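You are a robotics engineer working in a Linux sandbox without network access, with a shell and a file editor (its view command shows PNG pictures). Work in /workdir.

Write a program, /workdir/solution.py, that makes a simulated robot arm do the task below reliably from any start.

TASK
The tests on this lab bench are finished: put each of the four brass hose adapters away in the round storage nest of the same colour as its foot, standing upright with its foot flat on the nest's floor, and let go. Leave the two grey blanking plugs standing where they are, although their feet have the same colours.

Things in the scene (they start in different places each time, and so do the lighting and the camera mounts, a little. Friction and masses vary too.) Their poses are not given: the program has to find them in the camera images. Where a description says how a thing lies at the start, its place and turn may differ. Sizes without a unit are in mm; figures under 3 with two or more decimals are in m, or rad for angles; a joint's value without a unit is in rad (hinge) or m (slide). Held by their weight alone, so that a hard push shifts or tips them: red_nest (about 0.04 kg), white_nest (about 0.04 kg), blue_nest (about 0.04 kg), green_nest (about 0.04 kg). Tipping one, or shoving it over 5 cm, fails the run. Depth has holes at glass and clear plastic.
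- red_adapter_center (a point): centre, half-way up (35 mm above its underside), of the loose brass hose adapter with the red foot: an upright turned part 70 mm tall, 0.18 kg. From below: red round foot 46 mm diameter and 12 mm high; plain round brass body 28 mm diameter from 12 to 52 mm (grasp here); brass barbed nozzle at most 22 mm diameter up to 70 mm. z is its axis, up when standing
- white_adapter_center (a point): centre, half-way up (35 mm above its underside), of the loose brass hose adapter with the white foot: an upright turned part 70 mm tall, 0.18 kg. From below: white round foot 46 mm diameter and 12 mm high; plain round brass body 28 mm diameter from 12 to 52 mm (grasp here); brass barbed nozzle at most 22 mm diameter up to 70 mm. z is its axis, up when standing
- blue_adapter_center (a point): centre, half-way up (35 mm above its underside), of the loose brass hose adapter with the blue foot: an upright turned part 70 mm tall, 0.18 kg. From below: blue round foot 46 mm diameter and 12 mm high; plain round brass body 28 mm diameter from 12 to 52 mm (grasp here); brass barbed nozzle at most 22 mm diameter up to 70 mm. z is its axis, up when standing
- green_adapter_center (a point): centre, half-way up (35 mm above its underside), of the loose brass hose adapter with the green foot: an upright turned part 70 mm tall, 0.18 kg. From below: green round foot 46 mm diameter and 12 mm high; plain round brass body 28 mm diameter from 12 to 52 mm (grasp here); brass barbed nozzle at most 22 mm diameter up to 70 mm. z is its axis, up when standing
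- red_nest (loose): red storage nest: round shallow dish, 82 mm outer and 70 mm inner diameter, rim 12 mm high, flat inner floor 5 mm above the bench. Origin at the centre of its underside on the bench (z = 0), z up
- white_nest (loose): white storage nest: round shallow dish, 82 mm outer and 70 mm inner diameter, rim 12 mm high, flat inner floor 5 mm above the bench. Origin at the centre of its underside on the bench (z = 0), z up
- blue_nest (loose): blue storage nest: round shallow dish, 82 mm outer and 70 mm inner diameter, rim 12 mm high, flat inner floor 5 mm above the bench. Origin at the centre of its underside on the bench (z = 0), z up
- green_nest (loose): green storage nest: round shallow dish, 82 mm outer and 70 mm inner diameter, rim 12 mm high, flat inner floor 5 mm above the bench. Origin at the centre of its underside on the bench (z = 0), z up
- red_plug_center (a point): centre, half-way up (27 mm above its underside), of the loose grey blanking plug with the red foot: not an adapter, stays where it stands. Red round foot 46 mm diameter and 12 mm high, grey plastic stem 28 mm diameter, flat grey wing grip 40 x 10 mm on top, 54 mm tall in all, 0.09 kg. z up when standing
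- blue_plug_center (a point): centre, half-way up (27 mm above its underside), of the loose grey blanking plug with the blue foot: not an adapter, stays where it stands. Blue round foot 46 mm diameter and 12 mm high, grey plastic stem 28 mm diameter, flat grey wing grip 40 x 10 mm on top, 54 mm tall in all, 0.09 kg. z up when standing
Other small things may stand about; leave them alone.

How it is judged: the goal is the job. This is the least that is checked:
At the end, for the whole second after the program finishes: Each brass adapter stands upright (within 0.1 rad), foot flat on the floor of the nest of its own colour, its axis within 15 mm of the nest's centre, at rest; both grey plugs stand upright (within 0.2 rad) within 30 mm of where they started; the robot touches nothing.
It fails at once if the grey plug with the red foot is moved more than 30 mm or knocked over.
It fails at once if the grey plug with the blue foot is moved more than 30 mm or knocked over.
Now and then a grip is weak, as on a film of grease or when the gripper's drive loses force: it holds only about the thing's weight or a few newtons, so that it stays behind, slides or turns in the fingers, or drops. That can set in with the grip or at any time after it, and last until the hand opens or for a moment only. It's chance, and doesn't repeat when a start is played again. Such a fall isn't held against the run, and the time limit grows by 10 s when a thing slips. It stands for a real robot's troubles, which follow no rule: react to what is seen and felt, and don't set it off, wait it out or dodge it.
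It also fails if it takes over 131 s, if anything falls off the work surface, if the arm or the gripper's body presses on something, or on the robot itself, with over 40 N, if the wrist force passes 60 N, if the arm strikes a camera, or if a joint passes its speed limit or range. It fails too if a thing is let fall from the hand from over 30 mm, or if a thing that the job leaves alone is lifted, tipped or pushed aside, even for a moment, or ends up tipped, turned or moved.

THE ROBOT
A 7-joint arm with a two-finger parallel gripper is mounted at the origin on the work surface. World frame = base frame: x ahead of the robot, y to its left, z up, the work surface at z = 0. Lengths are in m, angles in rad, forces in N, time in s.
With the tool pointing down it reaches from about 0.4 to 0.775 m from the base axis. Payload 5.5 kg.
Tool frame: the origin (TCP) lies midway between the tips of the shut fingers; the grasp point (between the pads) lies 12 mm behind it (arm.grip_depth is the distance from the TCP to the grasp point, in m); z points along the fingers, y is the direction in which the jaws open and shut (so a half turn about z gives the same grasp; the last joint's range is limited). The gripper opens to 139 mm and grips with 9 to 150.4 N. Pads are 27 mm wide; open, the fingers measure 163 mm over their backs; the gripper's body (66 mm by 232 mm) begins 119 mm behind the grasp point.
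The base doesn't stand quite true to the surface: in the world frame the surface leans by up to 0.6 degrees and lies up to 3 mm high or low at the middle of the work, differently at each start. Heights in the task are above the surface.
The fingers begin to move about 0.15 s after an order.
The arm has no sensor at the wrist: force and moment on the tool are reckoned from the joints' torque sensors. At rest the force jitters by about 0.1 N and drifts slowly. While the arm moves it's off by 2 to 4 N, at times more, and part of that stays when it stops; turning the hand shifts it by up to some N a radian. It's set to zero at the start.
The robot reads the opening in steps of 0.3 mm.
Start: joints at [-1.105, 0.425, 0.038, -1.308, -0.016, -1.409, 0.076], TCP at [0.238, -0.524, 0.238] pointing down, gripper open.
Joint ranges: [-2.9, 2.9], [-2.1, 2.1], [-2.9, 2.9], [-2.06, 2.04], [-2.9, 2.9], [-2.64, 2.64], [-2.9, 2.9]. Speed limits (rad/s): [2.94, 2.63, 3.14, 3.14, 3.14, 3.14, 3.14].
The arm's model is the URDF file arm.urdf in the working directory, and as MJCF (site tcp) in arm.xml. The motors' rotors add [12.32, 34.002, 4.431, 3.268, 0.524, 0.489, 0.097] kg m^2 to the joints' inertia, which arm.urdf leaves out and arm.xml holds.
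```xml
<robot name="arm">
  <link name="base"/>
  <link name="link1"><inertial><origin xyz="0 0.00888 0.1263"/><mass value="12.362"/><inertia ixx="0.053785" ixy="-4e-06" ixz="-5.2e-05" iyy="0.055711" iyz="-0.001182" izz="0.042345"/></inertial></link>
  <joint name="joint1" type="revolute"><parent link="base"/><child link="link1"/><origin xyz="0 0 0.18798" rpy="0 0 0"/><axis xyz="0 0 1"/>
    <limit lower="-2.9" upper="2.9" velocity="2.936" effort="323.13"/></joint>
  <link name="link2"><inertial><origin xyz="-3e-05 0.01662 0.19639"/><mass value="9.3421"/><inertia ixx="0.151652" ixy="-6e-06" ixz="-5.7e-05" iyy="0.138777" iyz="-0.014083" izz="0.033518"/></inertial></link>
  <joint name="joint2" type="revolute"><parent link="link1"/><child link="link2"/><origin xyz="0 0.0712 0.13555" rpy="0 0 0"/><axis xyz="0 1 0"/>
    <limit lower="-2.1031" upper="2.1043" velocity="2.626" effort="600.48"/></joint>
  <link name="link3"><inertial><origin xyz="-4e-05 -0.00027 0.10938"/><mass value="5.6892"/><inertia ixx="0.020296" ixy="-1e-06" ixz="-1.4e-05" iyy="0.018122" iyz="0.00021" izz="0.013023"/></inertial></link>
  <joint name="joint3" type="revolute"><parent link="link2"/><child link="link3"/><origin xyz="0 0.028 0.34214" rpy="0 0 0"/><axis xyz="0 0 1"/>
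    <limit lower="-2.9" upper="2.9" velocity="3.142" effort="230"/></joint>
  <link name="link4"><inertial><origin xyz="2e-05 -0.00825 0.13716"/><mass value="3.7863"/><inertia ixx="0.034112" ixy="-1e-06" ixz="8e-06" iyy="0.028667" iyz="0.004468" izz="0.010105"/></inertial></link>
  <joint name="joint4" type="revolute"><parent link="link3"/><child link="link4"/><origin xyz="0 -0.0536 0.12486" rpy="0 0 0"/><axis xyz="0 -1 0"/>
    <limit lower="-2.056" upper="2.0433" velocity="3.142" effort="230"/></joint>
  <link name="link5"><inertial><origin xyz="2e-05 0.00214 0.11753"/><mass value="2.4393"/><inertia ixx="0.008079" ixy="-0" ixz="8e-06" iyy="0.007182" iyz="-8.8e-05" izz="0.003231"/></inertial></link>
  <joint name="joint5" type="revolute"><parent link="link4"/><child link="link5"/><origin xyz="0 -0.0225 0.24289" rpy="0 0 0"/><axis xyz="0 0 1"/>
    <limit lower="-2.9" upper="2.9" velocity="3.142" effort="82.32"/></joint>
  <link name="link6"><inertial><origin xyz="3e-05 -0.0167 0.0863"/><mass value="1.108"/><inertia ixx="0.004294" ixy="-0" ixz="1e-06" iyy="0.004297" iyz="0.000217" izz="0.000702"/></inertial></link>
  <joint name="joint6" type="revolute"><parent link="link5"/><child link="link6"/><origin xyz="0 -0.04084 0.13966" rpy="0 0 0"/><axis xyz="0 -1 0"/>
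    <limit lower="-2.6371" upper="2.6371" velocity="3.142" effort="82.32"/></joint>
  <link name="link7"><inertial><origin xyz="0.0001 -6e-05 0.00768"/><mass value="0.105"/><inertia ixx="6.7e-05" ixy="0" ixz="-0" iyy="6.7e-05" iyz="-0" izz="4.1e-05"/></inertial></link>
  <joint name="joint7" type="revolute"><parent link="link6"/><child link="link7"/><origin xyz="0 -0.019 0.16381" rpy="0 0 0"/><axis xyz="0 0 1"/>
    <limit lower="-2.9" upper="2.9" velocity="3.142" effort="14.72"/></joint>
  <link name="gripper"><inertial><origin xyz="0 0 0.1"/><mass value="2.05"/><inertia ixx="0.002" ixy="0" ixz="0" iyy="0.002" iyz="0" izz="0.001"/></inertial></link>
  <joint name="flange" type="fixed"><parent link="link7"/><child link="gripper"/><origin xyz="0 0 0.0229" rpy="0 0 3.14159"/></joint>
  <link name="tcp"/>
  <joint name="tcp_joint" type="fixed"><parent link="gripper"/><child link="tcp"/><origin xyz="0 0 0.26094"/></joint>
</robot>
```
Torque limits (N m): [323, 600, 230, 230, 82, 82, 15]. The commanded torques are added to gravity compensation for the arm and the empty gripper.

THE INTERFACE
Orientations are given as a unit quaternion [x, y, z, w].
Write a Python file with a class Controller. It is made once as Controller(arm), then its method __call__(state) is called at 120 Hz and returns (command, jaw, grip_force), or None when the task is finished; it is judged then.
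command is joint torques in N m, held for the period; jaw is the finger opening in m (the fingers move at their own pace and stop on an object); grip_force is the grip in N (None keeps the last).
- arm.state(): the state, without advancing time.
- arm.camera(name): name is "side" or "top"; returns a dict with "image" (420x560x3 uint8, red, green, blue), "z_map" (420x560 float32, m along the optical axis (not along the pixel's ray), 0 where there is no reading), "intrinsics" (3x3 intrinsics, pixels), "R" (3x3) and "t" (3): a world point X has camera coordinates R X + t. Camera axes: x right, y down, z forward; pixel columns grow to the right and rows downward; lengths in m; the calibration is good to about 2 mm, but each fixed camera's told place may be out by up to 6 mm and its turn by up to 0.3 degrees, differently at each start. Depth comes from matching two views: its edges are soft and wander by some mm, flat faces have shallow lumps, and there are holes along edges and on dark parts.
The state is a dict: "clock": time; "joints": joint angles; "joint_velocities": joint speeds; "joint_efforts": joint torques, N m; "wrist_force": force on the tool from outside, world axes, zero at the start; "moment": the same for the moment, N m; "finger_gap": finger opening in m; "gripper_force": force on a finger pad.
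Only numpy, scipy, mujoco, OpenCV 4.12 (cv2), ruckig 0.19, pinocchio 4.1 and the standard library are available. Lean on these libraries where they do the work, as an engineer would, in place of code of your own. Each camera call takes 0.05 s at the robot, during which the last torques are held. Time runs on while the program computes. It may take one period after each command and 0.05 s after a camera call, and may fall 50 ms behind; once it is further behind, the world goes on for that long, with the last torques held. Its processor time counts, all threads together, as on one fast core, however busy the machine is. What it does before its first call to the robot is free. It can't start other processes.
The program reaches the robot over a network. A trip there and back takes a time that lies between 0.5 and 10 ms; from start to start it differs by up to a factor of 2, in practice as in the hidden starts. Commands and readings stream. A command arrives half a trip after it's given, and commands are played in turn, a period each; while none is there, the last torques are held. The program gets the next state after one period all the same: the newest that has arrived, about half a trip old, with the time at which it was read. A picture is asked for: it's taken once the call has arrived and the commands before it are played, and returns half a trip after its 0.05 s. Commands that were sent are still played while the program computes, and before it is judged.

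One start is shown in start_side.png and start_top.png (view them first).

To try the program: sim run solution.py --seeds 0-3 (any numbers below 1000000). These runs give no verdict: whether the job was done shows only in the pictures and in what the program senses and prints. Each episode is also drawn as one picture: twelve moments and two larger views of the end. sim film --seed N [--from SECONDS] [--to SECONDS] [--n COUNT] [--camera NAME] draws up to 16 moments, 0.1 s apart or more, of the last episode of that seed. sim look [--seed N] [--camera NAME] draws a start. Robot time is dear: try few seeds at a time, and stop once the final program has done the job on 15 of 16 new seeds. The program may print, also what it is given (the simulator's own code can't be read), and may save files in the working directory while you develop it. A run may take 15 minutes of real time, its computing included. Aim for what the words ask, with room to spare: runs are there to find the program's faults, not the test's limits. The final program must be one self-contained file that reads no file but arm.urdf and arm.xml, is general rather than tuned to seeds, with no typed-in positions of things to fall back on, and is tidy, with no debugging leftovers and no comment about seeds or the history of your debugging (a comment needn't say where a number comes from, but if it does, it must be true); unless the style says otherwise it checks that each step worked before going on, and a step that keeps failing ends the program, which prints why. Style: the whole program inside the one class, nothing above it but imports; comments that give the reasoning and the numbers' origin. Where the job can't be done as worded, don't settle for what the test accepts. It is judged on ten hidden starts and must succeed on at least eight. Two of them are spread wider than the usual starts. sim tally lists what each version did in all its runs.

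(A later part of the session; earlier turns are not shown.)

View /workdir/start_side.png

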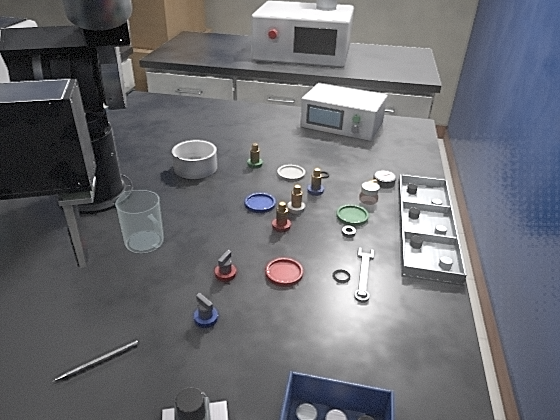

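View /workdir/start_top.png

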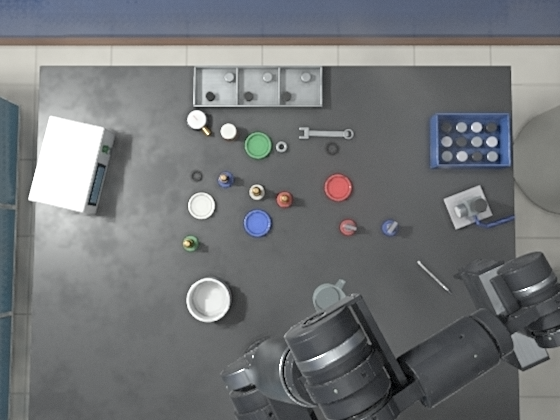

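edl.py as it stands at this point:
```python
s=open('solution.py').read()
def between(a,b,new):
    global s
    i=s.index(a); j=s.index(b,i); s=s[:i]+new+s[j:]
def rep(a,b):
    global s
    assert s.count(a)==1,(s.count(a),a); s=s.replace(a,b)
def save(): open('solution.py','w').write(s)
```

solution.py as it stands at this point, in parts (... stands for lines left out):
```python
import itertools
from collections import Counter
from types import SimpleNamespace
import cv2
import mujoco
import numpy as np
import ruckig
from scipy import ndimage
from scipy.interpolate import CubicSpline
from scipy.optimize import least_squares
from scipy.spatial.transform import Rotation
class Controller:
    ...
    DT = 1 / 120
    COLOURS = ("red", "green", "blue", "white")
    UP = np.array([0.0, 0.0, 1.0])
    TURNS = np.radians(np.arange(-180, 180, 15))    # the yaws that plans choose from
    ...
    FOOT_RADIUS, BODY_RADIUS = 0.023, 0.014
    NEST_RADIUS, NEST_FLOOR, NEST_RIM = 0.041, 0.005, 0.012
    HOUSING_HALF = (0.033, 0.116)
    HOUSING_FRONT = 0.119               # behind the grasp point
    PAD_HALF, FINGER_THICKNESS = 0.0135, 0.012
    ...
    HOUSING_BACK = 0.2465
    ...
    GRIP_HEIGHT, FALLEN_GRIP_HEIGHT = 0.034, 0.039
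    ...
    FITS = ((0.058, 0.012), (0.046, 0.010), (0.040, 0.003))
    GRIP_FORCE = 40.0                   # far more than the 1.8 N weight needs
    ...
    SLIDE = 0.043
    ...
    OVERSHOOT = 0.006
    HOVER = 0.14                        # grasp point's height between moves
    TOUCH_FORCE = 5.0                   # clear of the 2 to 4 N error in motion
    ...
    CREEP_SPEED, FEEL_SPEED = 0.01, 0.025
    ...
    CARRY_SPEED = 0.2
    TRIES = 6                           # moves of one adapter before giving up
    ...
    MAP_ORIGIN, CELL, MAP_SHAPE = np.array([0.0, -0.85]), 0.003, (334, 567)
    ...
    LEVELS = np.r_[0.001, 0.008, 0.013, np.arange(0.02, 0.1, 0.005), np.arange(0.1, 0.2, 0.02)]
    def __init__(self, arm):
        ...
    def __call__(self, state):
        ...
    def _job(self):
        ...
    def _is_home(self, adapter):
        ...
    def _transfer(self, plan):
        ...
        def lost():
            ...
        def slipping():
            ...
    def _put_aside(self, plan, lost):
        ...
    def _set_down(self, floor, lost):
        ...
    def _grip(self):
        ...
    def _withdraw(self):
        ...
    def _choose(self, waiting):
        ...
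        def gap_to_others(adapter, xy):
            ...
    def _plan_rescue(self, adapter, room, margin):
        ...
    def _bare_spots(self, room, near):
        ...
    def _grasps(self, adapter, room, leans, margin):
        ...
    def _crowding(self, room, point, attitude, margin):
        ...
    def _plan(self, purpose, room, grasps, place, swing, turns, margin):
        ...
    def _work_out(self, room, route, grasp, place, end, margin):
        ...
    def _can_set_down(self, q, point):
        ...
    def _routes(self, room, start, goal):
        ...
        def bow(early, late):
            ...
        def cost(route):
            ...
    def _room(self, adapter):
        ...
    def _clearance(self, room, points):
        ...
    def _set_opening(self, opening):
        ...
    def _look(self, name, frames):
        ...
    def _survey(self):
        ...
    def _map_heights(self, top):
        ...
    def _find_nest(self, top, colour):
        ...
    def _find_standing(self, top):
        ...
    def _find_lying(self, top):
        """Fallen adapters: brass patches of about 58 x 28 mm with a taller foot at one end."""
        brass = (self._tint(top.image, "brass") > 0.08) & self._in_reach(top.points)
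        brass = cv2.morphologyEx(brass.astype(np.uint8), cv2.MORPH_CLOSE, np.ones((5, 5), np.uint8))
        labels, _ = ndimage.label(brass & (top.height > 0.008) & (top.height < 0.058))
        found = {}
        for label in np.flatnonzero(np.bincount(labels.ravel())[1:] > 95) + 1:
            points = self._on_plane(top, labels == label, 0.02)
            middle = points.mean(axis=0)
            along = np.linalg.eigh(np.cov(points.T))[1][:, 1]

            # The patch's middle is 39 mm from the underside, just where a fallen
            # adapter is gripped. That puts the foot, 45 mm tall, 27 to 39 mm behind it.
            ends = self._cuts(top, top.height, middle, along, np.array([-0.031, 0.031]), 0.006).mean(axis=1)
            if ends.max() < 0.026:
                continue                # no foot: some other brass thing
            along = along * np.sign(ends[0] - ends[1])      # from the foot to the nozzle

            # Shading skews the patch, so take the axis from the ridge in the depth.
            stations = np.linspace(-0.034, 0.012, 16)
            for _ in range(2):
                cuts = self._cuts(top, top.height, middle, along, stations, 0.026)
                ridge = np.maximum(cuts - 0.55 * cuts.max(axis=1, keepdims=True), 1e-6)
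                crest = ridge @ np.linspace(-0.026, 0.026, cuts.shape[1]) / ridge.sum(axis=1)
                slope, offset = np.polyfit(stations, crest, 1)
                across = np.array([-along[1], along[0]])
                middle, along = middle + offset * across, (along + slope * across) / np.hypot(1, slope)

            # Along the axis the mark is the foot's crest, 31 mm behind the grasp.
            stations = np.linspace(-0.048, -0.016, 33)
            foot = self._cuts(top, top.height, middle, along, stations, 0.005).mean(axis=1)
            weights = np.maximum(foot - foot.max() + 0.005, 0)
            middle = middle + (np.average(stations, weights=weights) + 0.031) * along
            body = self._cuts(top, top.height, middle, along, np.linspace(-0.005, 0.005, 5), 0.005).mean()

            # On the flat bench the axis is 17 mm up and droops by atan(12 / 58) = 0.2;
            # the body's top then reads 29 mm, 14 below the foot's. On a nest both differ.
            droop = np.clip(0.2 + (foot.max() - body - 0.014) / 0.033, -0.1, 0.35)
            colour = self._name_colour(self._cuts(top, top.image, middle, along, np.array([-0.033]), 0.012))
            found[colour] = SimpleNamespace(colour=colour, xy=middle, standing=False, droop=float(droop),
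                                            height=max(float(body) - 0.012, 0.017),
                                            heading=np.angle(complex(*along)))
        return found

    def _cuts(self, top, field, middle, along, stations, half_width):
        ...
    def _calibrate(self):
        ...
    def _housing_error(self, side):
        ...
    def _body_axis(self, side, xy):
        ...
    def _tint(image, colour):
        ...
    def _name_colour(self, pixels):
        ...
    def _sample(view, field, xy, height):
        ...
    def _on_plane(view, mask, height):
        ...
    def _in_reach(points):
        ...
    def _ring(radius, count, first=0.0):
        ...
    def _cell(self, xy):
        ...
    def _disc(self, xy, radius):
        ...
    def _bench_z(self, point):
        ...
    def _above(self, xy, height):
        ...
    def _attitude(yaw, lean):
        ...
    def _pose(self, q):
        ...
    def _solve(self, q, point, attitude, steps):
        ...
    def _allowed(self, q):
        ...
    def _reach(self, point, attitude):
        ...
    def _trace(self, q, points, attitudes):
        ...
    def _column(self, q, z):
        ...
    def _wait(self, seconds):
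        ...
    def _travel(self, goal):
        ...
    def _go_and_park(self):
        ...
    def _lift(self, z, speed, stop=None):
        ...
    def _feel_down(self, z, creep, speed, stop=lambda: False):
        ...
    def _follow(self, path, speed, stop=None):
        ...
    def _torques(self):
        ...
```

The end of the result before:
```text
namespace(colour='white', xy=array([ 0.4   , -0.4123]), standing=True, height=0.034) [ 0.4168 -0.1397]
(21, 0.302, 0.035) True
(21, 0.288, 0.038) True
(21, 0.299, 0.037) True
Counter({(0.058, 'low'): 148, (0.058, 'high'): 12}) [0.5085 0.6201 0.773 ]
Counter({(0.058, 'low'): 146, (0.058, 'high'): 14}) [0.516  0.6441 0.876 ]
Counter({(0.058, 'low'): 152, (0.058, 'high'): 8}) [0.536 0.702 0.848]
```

```bash
cd /workdir; cat > shot.txt <<'E'
    pics=[]
    def snap(s):
        yield from s._wait(.1)
        c=s.arm.camera('side'); p,R=s._pose(s.state['joints']); s.pics.append((c,p,R,s.state['finger_gap'],s.err)); yield
    def _housing_error(s,side):
        s.err=Logged._housing_error(s,side); return s.err
    def _grip(s):
        if hasattr(s,'plan'): yield from s.snap()
        g=yield from Logged._grip(s)
        if hasattr(s,'plan'): yield from s.snap()
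        return g
    def _set_down(s,f,l):
        yield from s.snap(); r=yield from Logged._set_down(s,f,l); yield from s.snap()
        print('miss',s._pose(s.q)[0][2]-f, s.plan.adapter)
        if s.plan.purpose=='stood up':
            yield from s._withdraw(); yield from s.snap()
            pickle.dump(s.pics,open('data/snap.pkl','wb')); raise RuntimeError('test over')
        return r
E
(cat solution.py wrap.txt; sed 's/WHERE/min([i for i in p.stops],key=lambda i:abs(i-12))/' tip.txt; cat shot.txt) > dev.py; sim run dev.py --seeds 11
python - <<'E'
import pickle,numpy as np,cv2
P=pickle.load(open('/workdir/data/snap.pkl','rb')); o=[]
for c,p,R,g,err in P[-5:]:
    f=lambda X:(lambda v:v[:2]/v[2])(c['intrinsics']@(c['R']@(X+err)+c['t']))
    u=f(p if len(o)<4 else P[-2][1]).astype(int); I=cv2.resize(c['image'][u[1]-30:u[1]+30,u[0]-30:u[0]+30,::-1],None,fx=9,fy=9,interpolation=cv2.INTER_CUBIC)
    for y in (-g/2,g/2):
        Q=np.array([(f(p+R@[x,y,z])-u+30.5)*9 for x,z in((-.0135,-.0115),(-.0135,.0115),(.0135,.0115),(.0135,-.0115))]).astype('i4'); cv2.polylines(I,[Q],True,(255,0,255))
    o.append(I); print(g,R[:,2])
cv2.imwrite('/workdir/m.png',np.vstack([np.hstack(o[:3]),np.hstack(o[3:]+[o[0]*0])]))
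E
```

View /workdir/m.png

```text
seed 11: ran (32.38 s, 0.65 s of it while the program computed)
  peaks (forces smoothed over 0.04 s; joint_speed as a share of its limit): {'wrist_N': 5.12, 'joint_speed': 0.5}
  printed:
      survey 0.7 {'green': [122.2, 101.9], 'blue': [35.8, -345.2], 'red': [-113.9, 437.9], 'white': [-17.6, -272.8]}
      housing [-0.9 -1.1  6.2]
    12.4 s, white adapter: TIPPED ON PURPOSE
      survey 14.8 {'white': ('lying', [0.41, -0.258], np.float64(0.69), 0.019), 'green': [122.0, 101.9], 'blue': [35.0, -345.5], 'red': [-113.4, 438.3]}
      plan white [ 0.4098 -0.2583  0.0178] [ 0.441  -0.379   0.0337] carry 0.137 tilt [40, 62] 0.058 2
    miss 0.010149579166172852 namespace(colour='white', xy=array([ 0.40976992, -0.25825288]), standing=False, droop=0.20599235594272614, height=0.019188692897558212, heading=np.float64(0.6947919382536888))
    Stopped at 31.1 s: test over
      tag 0.0044
seed 11 drawn, picture: /workdir/pics/film_18_11.png
1 run
0.057876000000000004 [-0.49375152 -0.41154669 -0.76605402]
0.0273 [-0.49363597 -0.41190389 -0.7659365 ]
0.0273 [ 0.6782893   0.56464571 -0.47021149]
0.0273 [ 0.67843112  0.56377245 -0.47105397]
0.057876000000000004 [ 0.67727008  0.56431418 -0.47207494]
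```

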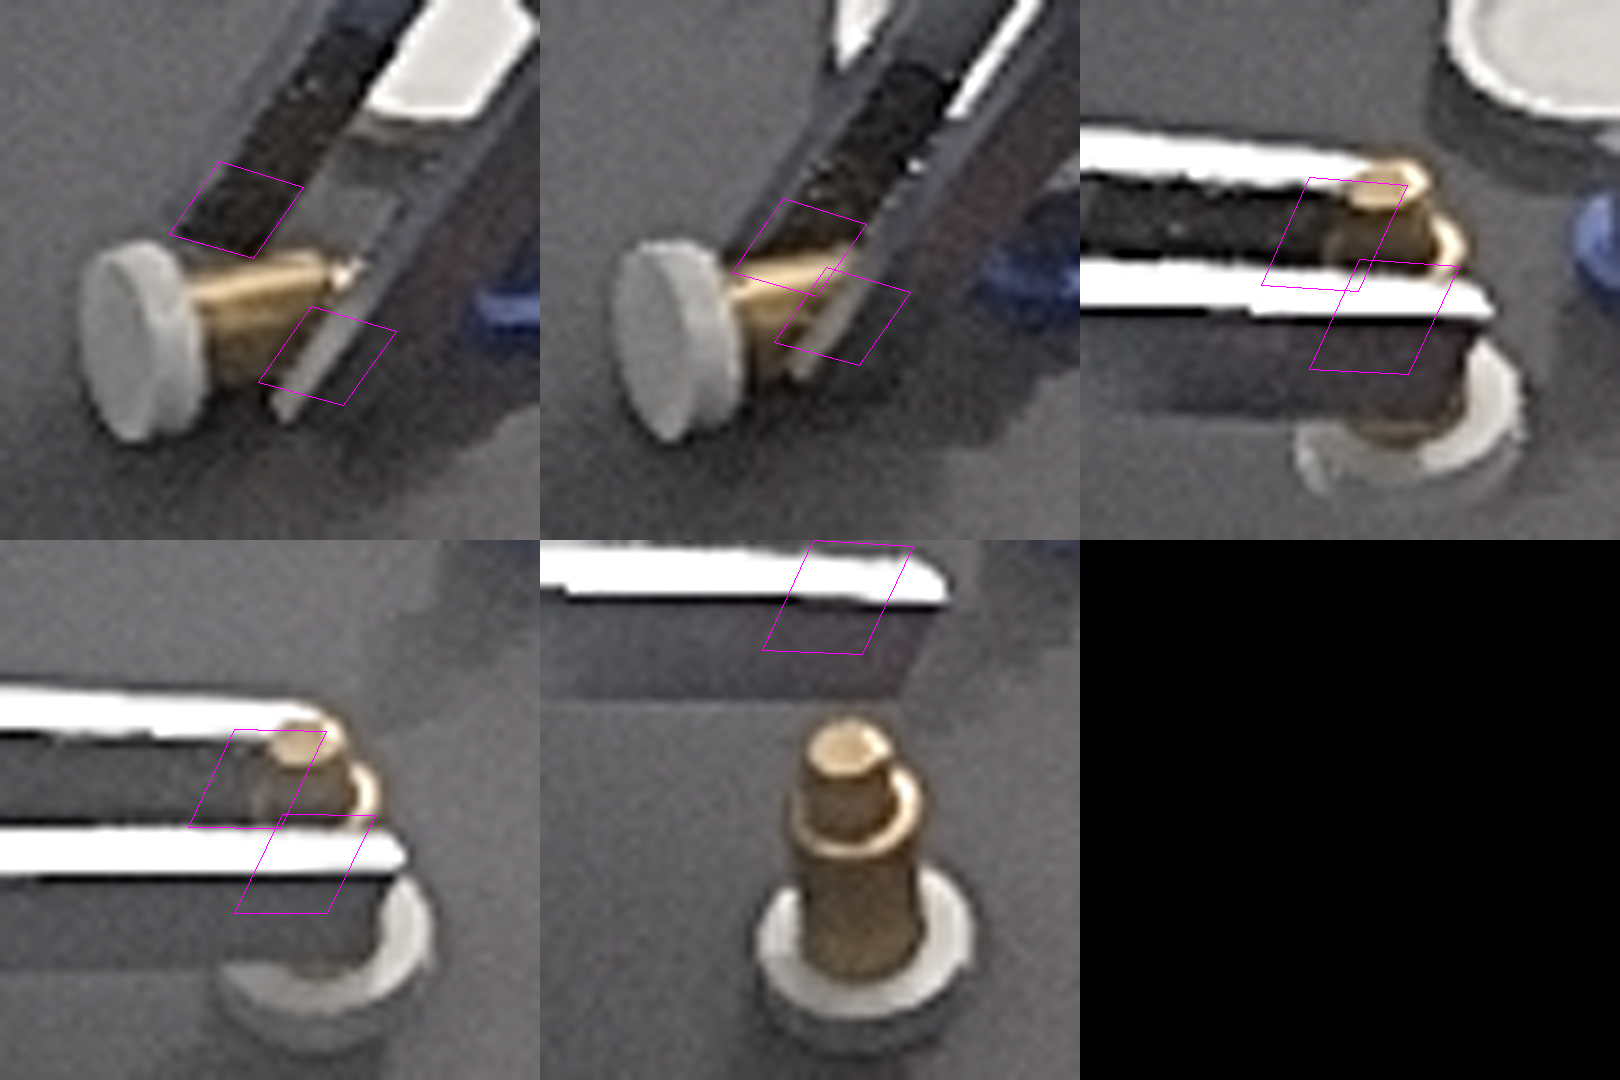

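```bash
cd /workdir; cat > ed.py <<'E'
from edl import *
rep("            # Along the axis the mark is the foot's crest, 31 mm behind the grasp.\n","            # Along the axis the mark is the foot's crest. It leans forward to about\n            # 12 mm from the underside, which is 27 mm behind the grasp.\n")
rep("weights=weights) + 0.031)","weights=weights) + 0.027)")
rep("np.array([-0.033]), 0.012))","np.array([-0.029]), 0.012))")
rep("np.linspace(-0.005, 0.005, 5), 0.005).mean()","np.linspace(-0.001, 0.009, 5), 0.005).mean()")
rep("the body's top then reads 29 mm, 14 below the foot's. On a nest both differ.","the body's top there reads 29 mm, 14 below the foot's. On a nest both differ.")
save()
E
python ed.py; cat solution.py
```

```text
import itertools
from collections import Counter
from types import SimpleNamespace

import cv2
import mujoco
import numpy as np
import ruckig
from scipy import ndimage
from scipy.interpolate import CubicSpline
from scipy.optimize import least_squares
from scipy.spatial.transform import Rotation


class Controller:
    """Puts each brass adapter into the nest of its foot's colour.

    The job is one loop: park the arm out of the top camera's way, survey the
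    bench, move one adapter that is not home yet. The next survey checks that
    move, so an adapter that slipped, fell over or sits badly is just met again
    where it is. The steps are generators that yield once per control period.

    Units are m, rad, s and N. A "height" is above the bench, a "z" is in the
    robot's frame. Hand poses are those of the grasp point between the pads.
    """

    DT = 1 / 120
    COLOURS = ("red", "green", "blue", "white")
    UP = np.array([0.0, 0.0, 1.0])
    TURNS = np.radians(np.arange(-180, 180, 15))    # the yaws that plans choose from

    # Sizes from the task description.
    FOOT_RADIUS, BODY_RADIUS = 0.023, 0.014
    NEST_RADIUS, NEST_FLOOR, NEST_RIM = 0.041, 0.005, 0.012
    HOUSING_HALF = (0.033, 0.116)
    HOUSING_FRONT = 0.119               # behind the grasp point
    PAD_HALF, FINGER_THICKNESS = 0.0135, 0.012
    # The housing's back face behind the grasp point, measured in depth images.
    HOUSING_BACK = 0.2465

    # The body spans 12 to 52 mm. Gripped at 34 mm the pads are all on it and
    # the fingertips are 10 mm above the foot. Pads that lie aslant the body
    # reach 6 mm further along it, so a fallen adapter is gripped higher.
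    GRIP_HEIGHT, FALLEN_GRIP_HEIGHT = 0.034, 0.039
    # Finger opening and the room to keep from other things, in order of choice:
    # 15 mm of play on each side of the body, or as little as 6 mm in a tight spot.
    FITS = ((0.058, 0.012), (0.046, 0.010), (0.040, 0.003))
    GRIP_FORCE = 40.0                   # far more than the 1.8 N weight needs
    # An adapter can slide down until the fingertips hold only the nozzle's
    # last 5 mm, so it is carried with that much room beneath.
    SLIDE = 0.043
    # How far past the expected floor to feel for it. If the load slides in the
    # fingers instead of pushing back, their tips still stop above its foot.
    OVERSHOOT = 0.006
    HOVER = 0.14                        # grasp point's height between moves
    TOUCH_FORCE = 5.0                   # clear of the 2 to 4 N error in motion
    # Contact is stiff: the measured peak is about 1.4 N per mm/s. The hand
    # creeps where contact is expected and feels its way where it is possible.
    CREEP_SPEED, FEEL_SPEED = 0.01, 0.025
    # Slow enough for a dropped adapter to stay up: toppling over its foot's
    # edge lifts its centre by 7 mm, which takes sqrt(2 g 0.007) = 0.37 m/s.
    CARRY_SPEED = 0.2
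    TRIES = 6                           # moves of one adapter before giving up

    # Map of the bench: origin, cell size and shape cover the arm's reach.
    MAP_ORIGIN, CELL, MAP_SHAPE = np.array([0.0, -0.85]), 0.003, (334, 567)
    # Obstacles are sorted into levels of height. The first holds whatever shows
    # in colour only, such as seals and spanners; depth is reliable from the second.
    LEVELS = np.r_[0.001, 0.008, 0.013, np.arange(0.02, 0.1, 0.005), np.arange(0.1, 0.2, 0.02)]

    def __init__(self, arm):
        cv2.setNumThreads(1)
        self.arm = arm
        self.model = mujoco.MjModel.from_xml_path("arm.xml")
        self.model.opt.gravity[:] = 0   # the robot compensates gravity itself
        self.data = mujoco.MjData(self.model)
        self.lowest, self.highest = (self.model.jnt_range + (0.04, -0.04)).T
        self.lowest[5] = -2.3           # keeps the housing off the forearm
        self.highest[[3, 5]] = -0.2, -0.15      # elbow and wrist stay clear of straight
        self._set_opening(self.FITS[0][0])
        self.cells = self.MAP_ORIGIN + self.CELL * np.moveaxis(np.indices(self.MAP_SHAPE), 0, -1)

        self.shift = np.zeros(2)        # corrects the top camera's x, y
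        self.bench = np.zeros(3)        # bench z = bench . (x, y, 1)
        self.nests, self.adapters = {}, {}
        self.top = None                 # the last survey's view
        self.heights = np.zeros(self.MAP_SHAPE)
        self.seated = set()             # colours felt to land on their nest's floor

        self.state = arm.state()
        self.park = self.state["joints"].copy()
        self.q, self.qd, self.qdd = self.park.copy(), np.zeros(7), np.zeros(7)
        self.integral = np.zeros(7)
        self.jaw = self.opening
        self.script = self._job()

    def __call__(self, state):
        self.state = state
        try:
            next(self.script)
        except StopIteration:
            return None
        except RuntimeError as reason:
            print(f"Stopped at {state['clock']:.1f} s: {reason}")
            return None
        return self._torques(), self.jaw, self.GRIP_FORCE

    # ------------------------------------------------------------- the job

    def _job(self):
        yield from self._survey()
        yield from self._calibrate()
        tries = dict.fromkeys(self.COLOURS, 0)
        while True:
            waiting = [a for a in self.adapters.values() if not self._is_home(a)]
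            if not waiting:
                print(f"All four adapters stand in their nests ({self.state['clock']:.1f} s).")
                return
            plan = yield from self._choose(waiting)
            colour = plan.adapter.colour
            tries[colour] += 1
            if tries[colour] > self.TRIES:
                raise RuntimeError(f"the {colour} adapter is not home after {self.TRIES} tries")
            self.seated.discard(colour)
            outcome = yield from self._transfer(plan)
            print(f"{self.state['clock']:.1f} s, {colour} adapter: {outcome}")
            yield from self._go_and_park()
            yield from self._survey()

    def _is_home(self, adapter):
        """Seen near its nest's centre and felt to land on the floor.

        The foot has 12 mm of play. Sight alone won't do: a foot that rests on
        the rim leans the nozzle inwards, which looks centred from above.
        """
        offset = np.linalg.norm(adapter.xy - self.nests[adapter.colour])
        return adapter.standing and offset < 0.009 and adapter.colour in self.seated

    def _transfer(self, plan):
        """Makes one planned move and says how it went. Ends with the empty hand up."""
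        adapter = plan.adapter
        self.jaw = self.opening
        yield from self._travel(plan.hover)
        yield from self._lift(plan.pick[2] + 0.055, 0.25)     # fingertips just over its top
        yield from self._wait(0.1)
        # Beside a fallen adapter the fingertips come close to the bench or a rim.
        if (yield from self._feel_down(plan.pick[2], 0 if adapter.standing else 0.012, 2 * self.FEEL_SPEED)):
            stopped_at = self._pose(self.q)[0][2]
            if stopped_at > plan.pick[2] + 0.01:
                yield from self._withdraw()
                return "the fingers met something on the way down"
            yield from self._lift(stopped_at + 0.002, self.FEEL_SPEED)

        gap = yield from self._grip()
        # On the nozzle the gap is 22 mm at most, on the foot 46; gripped askew it is a little over 28.
        if not 0.024 < gap < 0.036:
            yield from self._withdraw()
            return f"no grip on its body (finger gap {gap * 1000:.0f} mm)"
        too_high = self._pose(self.q)[0][2] - plan.pick[2]

        def lost():
            return self.state["finger_gap"] < 0.01

        def slipping():
            return (abs(self.state["finger_gap"] - gap) > 0.002
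                    or self.state["gripper_force"] < 0.8 * self.GRIP_FORCE)

        if ((yield from self._lift(plan.carry_z, 0.12, slipping))
                or (yield from self._follow(plan.carry, self.CARRY_SPEED, slipping))):
            yield from self._put_aside(plan, lost)
            return "the grip gave way"

        floor = plan.place[2] + too_high
        yield from self._wait(0.15)
        touched = yield from self._set_down(floor, lost)
        miss = self._pose(self.q)[0][2] - floor
        # The rim is 7 mm above the floor; the bench's slope is good to about 2 mm.
        sound = touched and abs(miss) < 0.0045 and not slipping()
        yield from self._withdraw()
        if sound and adapter.standing:
            self.seated.add(adapter.colour)
        return f"{plan.purpose}, {miss * 1000:+.1f} mm from the height expected" + ("" if sound else " (doubtful)")

    def _put_aside(self, plan, lost):
        """Sets a slipping adapter down at the nearest safe place on its route."""
        if not lost():
            here = self._pose(self.q)[0]
            now = np.linalg.norm(plan.route - here[:2], axis=1).argmin()
            stop = min(plan.stops, key=lambda index: abs(index - now))
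            if np.linalg.norm(plan.route[stop] - here[:2]) > 0.002:
                stretch = plan.carry[np.linspace(now, stop, max(abs(stop - now) + 1, 2)).round().astype(int)]
                yield from self._follow(stretch, self.CARRY_SPEED, lost)
            if not lost():
                yield from self._set_down(plan.stops[stop], lost)
        yield from self._withdraw()

    def _set_down(self, floor, lost):
        """Lowers the load until it bears, expected with the hand at z = floor. True if felt."""
        return (yield from self._feel_down(floor - self.OVERSHOOT, self.OVERSHOOT + 0.005, self.FEEL_SPEED, lost))

    def _grip(self):
        """Closes the fingers and returns the gap at which they came to rest."""
        self.jaw = 0.0
        yield from self._wait(0.35)     # 0.15 s until they start, 0.12 s to the body
        for _ in range(10):
            gap = self.state["finger_gap"]
            yield from self._wait(0.1)
            if abs(self.state["finger_gap"] - gap) < 0.0004:
                break
        return self.state["finger_gap"]

    def _withdraw(self):
        """Opens the fingers and takes the hand straight up."""
        self.jaw = self.opening
        deadline = self.state["clock"] + 2.0
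        while self.state["finger_gap"] < self.opening - 0.004:
            if self.state["clock"] > deadline:
                raise RuntimeError("the fingers do not open")
            yield
        yield from self._wait(0.1)
        here = self._pose(self.q)[0]
        yield from self._lift(max(here[2] + 0.01, self._bench_z(here) + self.HOVER), 0.2)

    # ------------------------------------------------------------ planning

    def _choose(self, waiting):
        """A plan for the first adapter that can be moved.

        Fallen ones come first, as they may be in the way, then the least
        hemmed-in. A tight squeeze is accepted only if nothing else will do.
        """
        def gap_to_others(adapter, xy):
            return min(np.linalg.norm(other.xy - xy)
                       for other in self.adapters.values() if other is not adapter)

        waiting.sort(key=lambda a: (a.standing, -gap_to_others(a, a.xy)))
        for (opening, margin), adapter in itertools.product(self.FITS, waiting):
            self._set_opening(opening)
            nest = self.nests[adapter.colour]
            room = yield from self._room(adapter)
            if not adapter.standing:
                plan = yield from self._plan_rescue(adapter, room, margin)
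            elif gap_to_others(adapter, nest) > 0.055:      # no other adapter in its nest
                # The hand leans only where the arm can't reach otherwise.
                grasps = yield from self._grasps(adapter, room, (0, 0.15, -0.15, 0.3, -0.3), margin)
                place = self._above(nest, self.NEST_FLOOR + self.GRIP_HEIGHT)
                plan = yield from self._plan("put in its nest", room, grasps, place, 0, self.TURNS, margin)
            else:
                continue
            if plan:
                plan.adapter = adapter
                return plan
        raise RuntimeError("no clear way to move: " + ", ".join(a.colour for a in waiting))

    def _plan_rescue(self, adapter, room, margin):
        """Stands a fallen adapter up on bare bench, or else lays it where that can be done.

        The hand takes it leaning over the nozzle and swings a little over a
        quarter turn to lean the other way. Near half of that swing must come
        before the upright, or the housing would end up on the bench.
        """
        leans = np.radians((50, 40, 30))
        spots = self._bare_spots(room, adapter.xy)
        grasps = yield from self._grasps(adapter, room, leans, margin)
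        for spot in spots[:5]:
            plan = yield from self._plan("stood up", room, grasps, self._above(spot, self.FALLEN_GRIP_HEIGHT),
                                         np.pi / 2 + adapter.droop, self.TURNS, margin)
            if plan:
                return plan

        # The hand leans most freely sideways to the arm, so try those headings first.
        grasps = yield from self._grasps(adapter, room, np.radians((0, -15, 15, -30)), margin)
        for bearing, spot in itertools.product(np.radians((90, -90, 60, -60, 120, -120)), spots if grasps else ()):
            laid = SimpleNamespace(xy=spot, standing=False, height=0.017,
                                   heading=np.angle(complex(*spot)) + bearing)
            if (yield from self._grasps(laid, room, leans[:1], 0.02)):
                turn = (laid.heading - adapter.heading) % (2 * np.pi)
                place = self._above(spot, laid.height)
                plan = yield from self._plan("laid to hand", room, grasps, place, 0, (turn, turn - 2 * np.pi), margin)
                if plan:
                    return plan
        return None

    def _bare_spots(self, room, near):
        """Up to ten places well inside the arm's reach, the roomiest and nearest first."""
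        merit = np.minimum(room[0], 0.07) + 0.5 * np.minimum(room[6], 0.14)
        merit -= 0.08 * np.linalg.norm(self.cells - near, axis=-1)
        usable = (room[0] > 0.045) & (abs(np.linalg.norm(self.cells, axis=-1) - 0.57) < 0.11)
        usable &= self.cells[..., 0] > 0.35         # clear of the parked arm's shadow
        spots = []
        while usable.any() and len(spots) < 10:
            spots.append(self.cells[usable][merit[usable].argmax()])
            usable &= ~self._disc(spots[-1], 0.07)
        return spots

    def _grasps(self, adapter, room, leans, margin):
        """The grasps that the arm can reach and that keep `margin` from other things.

        The jaws always close level, so the hand's attitude is a yaw and a lean
        about the jaw axis. `sense` tells the two mirror-image grasps apart.
        """
        if adapter.standing:
            ways = [(yaw, lean, 1, 0.0, 30 * abs(lean)) for yaw in self.TURNS for lean in leans]
        else:
            ways = []
            # The fingertips' low corner stays `gap` above the bench: over a
< truncated lines 307-666 >
...(middle)
        facing = np.angle(complex(*(side.eye[:2] - middle)))
        # At 45 degrees to the line of sight both a broad face and an end face show.
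        poses = [self._reach(np.r_[middle, self.HOVER], self._attitude(facing + np.pi / 4 + k * np.pi / 2, 0))
                 for k in range(4)]
        poses = sorted((q for q in poses if q is not None), key=lambda q: abs(q[6] - self.q[6]))
        for q in poses:
            yield from self._travel(q)
            yield from self._wait(0.25)
            error = self._housing_error((yield from self._look("side", 4)))
            if error is not None:
                break
        else:
            raise RuntimeError("the side camera does not show the gripper where it should be")

        offsets = [self._body_axis(side, a.xy) for a in self.adapters.values() if a.standing]
        offsets = [offset for offset in offsets if offset is not None]
        if not offsets:
            raise RuntimeError("the side camera shows none of the adapters")
        self.shift = np.median(offsets, axis=0) - error[:2]
        # Each camera's tilt is out by as much, so the slope is their mean.
        slope = (side.plane[:2] + self.top.plane[:2]) / 2
        self.bench = np.r_[slope, side.plane @ np.r_[middle, 1] - error[2] - slope @ middle]

        self.top.eye[:2] += self.shift
        self.top.points[..., :2] += self.shift
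        self._map_heights(self.top)
        for colour in self.COLOURS:
            self.nests[colour] += self.shift
            self.adapters[colour].xy += self.shift

    def _housing_error(self, side):
        """Where the side camera sees the housing less where it is, or None."""
        point, attitude = self._pose(self.state["joints"])
        centre = point - attitude[:, 2] * (self.HOUSING_FRONT + self.HOUSING_BACK) / 2
        half = np.r_[self.HOUSING_HALF, (self.HOUSING_BACK - self.HOUSING_FRONT) / 2]
        local = (side.points[side.valid] - centre) @ attitude
        local = local[(abs(local) < half + 0.02).all(axis=1)]
        face = half * np.sign((side.eye - centre) @ attitude)
        error = np.zeros(3)
        for band, axis in itertools.product((0.015, 0.006, 0.004), range(3)):
            points = local - error
            # Stay 12 mm off the edges, where depth is soft, and off the wrist.
            on_face = np.delete(abs(points) < half - 0.012, axis, axis=1).all(axis=1)
            on_face &= abs(points[:, axis] - face[axis]) < band
            if axis == 2:
                on_face &= abs(points[:, 1]) > 0.05
            if on_face.sum() < 40:
                return None
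            error[axis] += np.median(points[on_face, axis]) - face[axis]
        return attitude @ error

    def _body_axis(self, side, xy):
        """Offset from xy of the 28 mm cylinder that the side camera sees there, or None."""
        points = side.points[(side.height > 0.022) & (side.height < 0.046)][:, :2] - xy
        points = points[np.hypot(*points.T) < 0.04]
        if len(points) < 40:
            return None
        away = xy - side.eye[:2]
        away /= np.linalg.norm(away)
        across = np.array([-away[1], away[0]])
        # Sideways the outline tells; in range only the middle does, as the
        # flanks are smeared into the background.
        sideways = points @ across
        middle = np.median(sideways)
        own = abs(sideways - middle) < 0.02
        middle = sideways[own].mean()
        front = abs(sideways - middle) < 0.006
        if front.sum() < 15 or np.ptp(sideways[own]) < 0.02:
            return None
        bulge = np.sqrt(self.BODY_RADIUS ** 2 - (sideways[front] - middle) ** 2)
        return middle * across + np.median(points[front] @ away + bulge) * away

    @staticmethod
    def _tint(image, colour):
        """How strongly each pixel has a colour; divided by brightness to discount shade."""
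        r, g, b = np.moveaxis(image, -1, 0)
        if colour == "white":
            return np.log(np.minimum(np.minimum(r, g), b) + 20)
        excess = {"red": lambda: r - np.maximum(g, b),
                  "green": lambda: g - np.maximum(r, b),
                  "blue": lambda: b - np.maximum(r, g),
                  "brass": lambda: np.minimum(g - b, 2.5 * (r - g) + 15)}[colour]()
        return excess / (np.maximum(np.maximum(r, g), b) + 20)

    def _name_colour(self, pixels):
        """The foot colour of some pixels. Brass bleeds into them and reads a little red."""
        bias = {"red": 0.17, "green": 0.07, "blue": 0.08}     # about half of a real foot's tint
        scores = {c: np.median(self._tint(pixels, c)) - bias[c] for c in bias}
        scores["white"] = 0.0
        return max(scores, key=scores.get)

    @staticmethod
    def _sample(view, field, xy, height):
        """An image's values at a 2-D array of bench places at a given height."""
        z = xy @ view.plane[:2] + view.plane[2] + height
        pixels = (np.dstack([xy, z]) - view.eye) @ view.matrix.T
        pixels = (pixels[..., :2] / pixels[..., 2:]).astype(np.float32)
        return cv2.remap(field.astype(np.float32), pixels, None, cv2.INTER_LINEAR,
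                         borderMode=cv2.BORDER_REPLICATE)

    @staticmethod
    def _on_plane(view, mask, height):
        """x, y at which the masked pixels' rays pass a given height."""
        normal, rays = np.r_[-view.plane[:2], 1], view.rays[mask]
        distance = (view.plane[2] + height - view.eye @ normal) / (rays @ normal)
        return view.eye[:2] + rays[:, :2] * distance[:, None]

    @staticmethod
    def _in_reach(points):
        """The arm's working ring ahead of the base, with some 70 mm to spare."""
        return (abs(np.hypot(points[..., 0], points[..., 1]) - 0.59) < 0.26) & (points[..., 0] > 0.2)

    @staticmethod
    def _ring(radius, count, first=0.0):
        angles = first + 2 * np.pi * np.arange(count) / count
        return radius * np.c_[np.cos(angles), np.sin(angles)]

    def _cell(self, xy):
        index = np.rint((xy - self.MAP_ORIGIN) / self.CELL).astype(int)
        return np.clip(index, 0, np.array(self.MAP_SHAPE) - 1)

    def _disc(self, xy, radius):
        return np.hypot(self.cells[:, :1, 0] - xy[0], self.cells[:1, :, 1] - xy[1]) < radius

    def _bench_z(self, point):
        return point[..., :2] @ self.bench[:2] + self.bench[2]

    def _above(self, xy, height):
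        return np.r_[xy, self._bench_z(xy) + height]

    # ---------------------------------------------------------- kinematics

    @staticmethod
    def _attitude(yaw, lean):
        """Tool pointing down, its back leant by `lean` towards the direction `yaw`."""
        cy, sy, cl, sl = np.cos(yaw), np.sin(yaw), np.cos(lean), np.sin(lean)
        return np.array([[-cy * cl, -sy, -cy * sl], [-sy * cl, cy, -sy * sl], [sl, 0, -cl]])

    def _pose(self, q):
        self.data.qpos[:] = q
        mujoco.mj_kinematics(self.model, self.data)
        attitude = self.data.site_xmat[0].reshape(3, 3).copy()
        return self.data.site_xpos[0] - self.arm.grip_depth * attitude[:, 2], attitude

    def _solve(self, q, point, attitude, steps):
        """Newton inverse kinematics. Joint 3 is left alone, which keeps the elbow up."""
        q, jacobian = q.copy(), np.zeros((6, 7))
        for _ in range(steps):
            here, now = self._pose(q)
            error = np.r_[point - here, cv2.Rodrigues(attitude @ now.T)[0].ravel()]
            if abs(error).max() < 2e-5:
                return q
            mujoco.mj_comPos(self.model, self.data)
            mujoco.mj_jac(self.model, self.data, jacobian[:3], jacobian[3:], here, self.model.site_bodyid[0])
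            jacobian[:, 2] = 0
            step = jacobian.T @ np.linalg.solve(jacobian @ jacobian.T + 1e-5 * np.eye(6), error)
            q += step / max(1, abs(step).max() / 0.4)
        return None

    def _allowed(self, q):
        return q is not None and (self.lowest < q).all() and (q < self.highest).all()

    def _reach(self, point, attitude):
        """Joints for a pose, starting from the parked posture turned towards it, or None."""
        seed = np.r_[np.arctan2(point[1], point[0]), self.park[1], 0, self.park[3], 0, self.park[5], 0]
        twist = self._pose(seed)[1].T @ attitude
        seed[6] = np.arctan2(twist[1, 0] - twist[0, 1], twist[0, 0] + twist[1, 1])
        q = self._solve(seed, point, attitude, 25)
        if q is not None:
            q[6] = (q[6] + np.pi) % (2 * np.pi) - np.pi
        return q if self._allowed(q) else None

    def _trace(self, q, points, attitudes):
        """Joint waypoints that follow the poses without a jump, or None."""
        path = []
        for point, attitude in zip(points, attitudes):
            last, q = q, self._solve(q, point, attitude, 8)
            if not self._allowed(q) or abs(q - last).max() > 0.45:
                return None
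            path.append(q)
        return np.array(path)

    def _column(self, q, z):
        """Joint waypoints that take the hand straight up or down to z, or None."""
        point, attitude = self._pose(q)
        return self._trace(q, np.linspace(point, np.r_[point[:2], z], 8), [attitude] * 8)

    # -------------------------------------------------------------- motion

    def _wait(self, seconds):
        for _ in range(round(seconds / self.DT)):
            yield

    def _travel(self, goal):
        """Joint move of the empty hand, arched if it would pass low."""
        u = np.linspace(0, 1, 15)[:, None]
        # The map widened by 20 mm, and nowhere lower than an adapter put down since.
        tops = np.maximum(cv2.dilate(self.heights, np.ones((15, 15), np.uint8)), 0.075)
        for arch in np.arange(0, 0.5, 0.05):
            path = self.q + u * (goal - self.q)
            path[:, 1] -= arch * 4 * (u * (1 - u)).ravel()      # the shoulder lifts the hand
            poses = [self._pose(q) for q in path]
            points = np.vstack([point + self.hand_points @ attitude.T for point, attitude in poses])
            spare = points[:, 2] - tops[tuple(self._cell(points[:, :2]).T)]
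            spare = spare.reshape(len(path), -1).min(axis=1)
            if spare.min() >= min(0.03, spare[0], spare[-1]):
                break
            yield
        hit = yield from self._follow(path, 0.8, lambda: np.linalg.norm(self.state["wrist_force"]) > 35)
        if hit:
            raise RuntimeError("the hand ran into something")

    def _go_and_park(self):
        yield from self._travel(np.r_[self.park[:6], self.q[6]])

    def _lift(self, z, speed, stop=None):
        """Straight up or down to z. True if `stop` cut it short."""
        path = self._column(self.q, z)
        if path is None:
            raise RuntimeError("a vertical move is out of the arm's reach")
        return (yield from self._follow(path, speed, stop))

    def _feel_down(self, z, creep, speed, stop=lambda: False):
        """Down to z, creeping the last `creep`. True if the hand was pushed back first.

        The force reading has an offset that depends on the pose, so it is
        taken against its value just before.
        """
        readings = []
        for _ in range(12):
            readings.append(self.state["wrist_force"][2])
            yield
        rest, last_push = np.mean(readings), np.inf
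        for goal, pace in ((z + creep, speed), (z, self.CREEP_SPEED)):
            while not stop() and self._pose(self.q)[0][2] > goal + 0.0005:
                for _ in self._lift(goal, pace, stop):
                    readings.append(self.state["wrist_force"][2])
                    if np.mean(readings[-2:]) - rest > self.TOUCH_FORCE:
                        break
                    yield
                else:
                    break
                # Stop where the arm is: braking along the path would press on.
                self.q, self.qd, self.qdd = self.state["joints"].copy(), np.zeros(7), np.zeros(7)
                # A jolt, as when the load shifts in the fingers, passes. Support
                # lasts or, if the grip is too weak to press, is met again at once.
                for _ in range(10):
                    yield
                    readings.append(self.state["wrist_force"][2])
                here = self._pose(self.q)[0][2]
                if np.mean(readings[-5:]) - rest > 0.7 * self.TOUCH_FORCE or last_push - here < 0.002:
                    return True
                last_push = here
        return False

    def _follow(self, path, speed, stop=None):
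        """Runs along joint waypoints. True if `stop` fired, after braking on the path.

        The path's parameter is the time it would take at full speed: `speed`
        for the hand and 1.6 rad/s, under two thirds of any limit, for the joints.
        Ruckig gives that parameter a smooth start and end.
        """
        path = np.vstack([self.q, path[1:]])
        points = np.array([self._pose(q)[0] for q in path])
        spans = np.hypot(np.linalg.norm(np.diff(points, axis=0), axis=1) / speed,
                         abs(np.diff(path, axis=0)).max(axis=1) / 1.6)
        knots = np.r_[0, np.cumsum(np.maximum(spans, 0.005))]
        curve = CubicSpline(knots, path)

        timing, given, out = ruckig.Ruckig(1, self.DT), ruckig.InputParameter(1), ruckig.OutputParameter(1)
        given.current_position, given.target_position = [0.0], [knots[-1]]
        given.max_velocity, given.max_acceleration, given.max_jerk = [1.0], [4.0], [30.0]
        stopped, result = False, ruckig.Result.Working
        while result == ruckig.Result.Working:
            if stop and not stopped and stop():
                stopped = True
                given.control_interface = ruckig.ControlInterface.Velocity
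            result = timing.update(given, out)
            out.pass_to_input(given)
            s, v, a = min(out.new_position[0], knots[-1]), out.new_velocity[0], out.new_acceleration[0]
            self.q, self.qd = curve(s), curve(s, 1) * v
            self.qdd = curve(s, 2) * v * v + curve(s, 1) * a
            yield
        self.qd, self.qdd = np.zeros(7), np.zeros(7)
        return stopped

    def _torques(self):
        """Computed-torque PID.

        22 rad/s is well below what the 20 ms or so of loop delay allows. The
        integral takes up joint friction and the load. The reading is about a
        period and a half older than the command, so it is compared with the
        reference of that time.
        """
        omega = 22.0
        error = self.q - 1.5 * self.DT * self.qd - self.state["joints"]
        rate_error = self.qd - self.DT * self.qdd - self.state["joint_velocities"]
        self.integral = np.clip(self.integral + 4 * error * self.DT, -0.02, 0.02)
        self.data.qpos[:], self.data.qvel[:] = self.state["joints"], self.qd
        self.data.qacc[:] = self.qdd + omega ** 2 * (error + self.integral) + 1.6 * omega * rate_error
        mujoco.mj_inverse(self.model, self.data)
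        return self.data.qfrc_inverse.copy()
```

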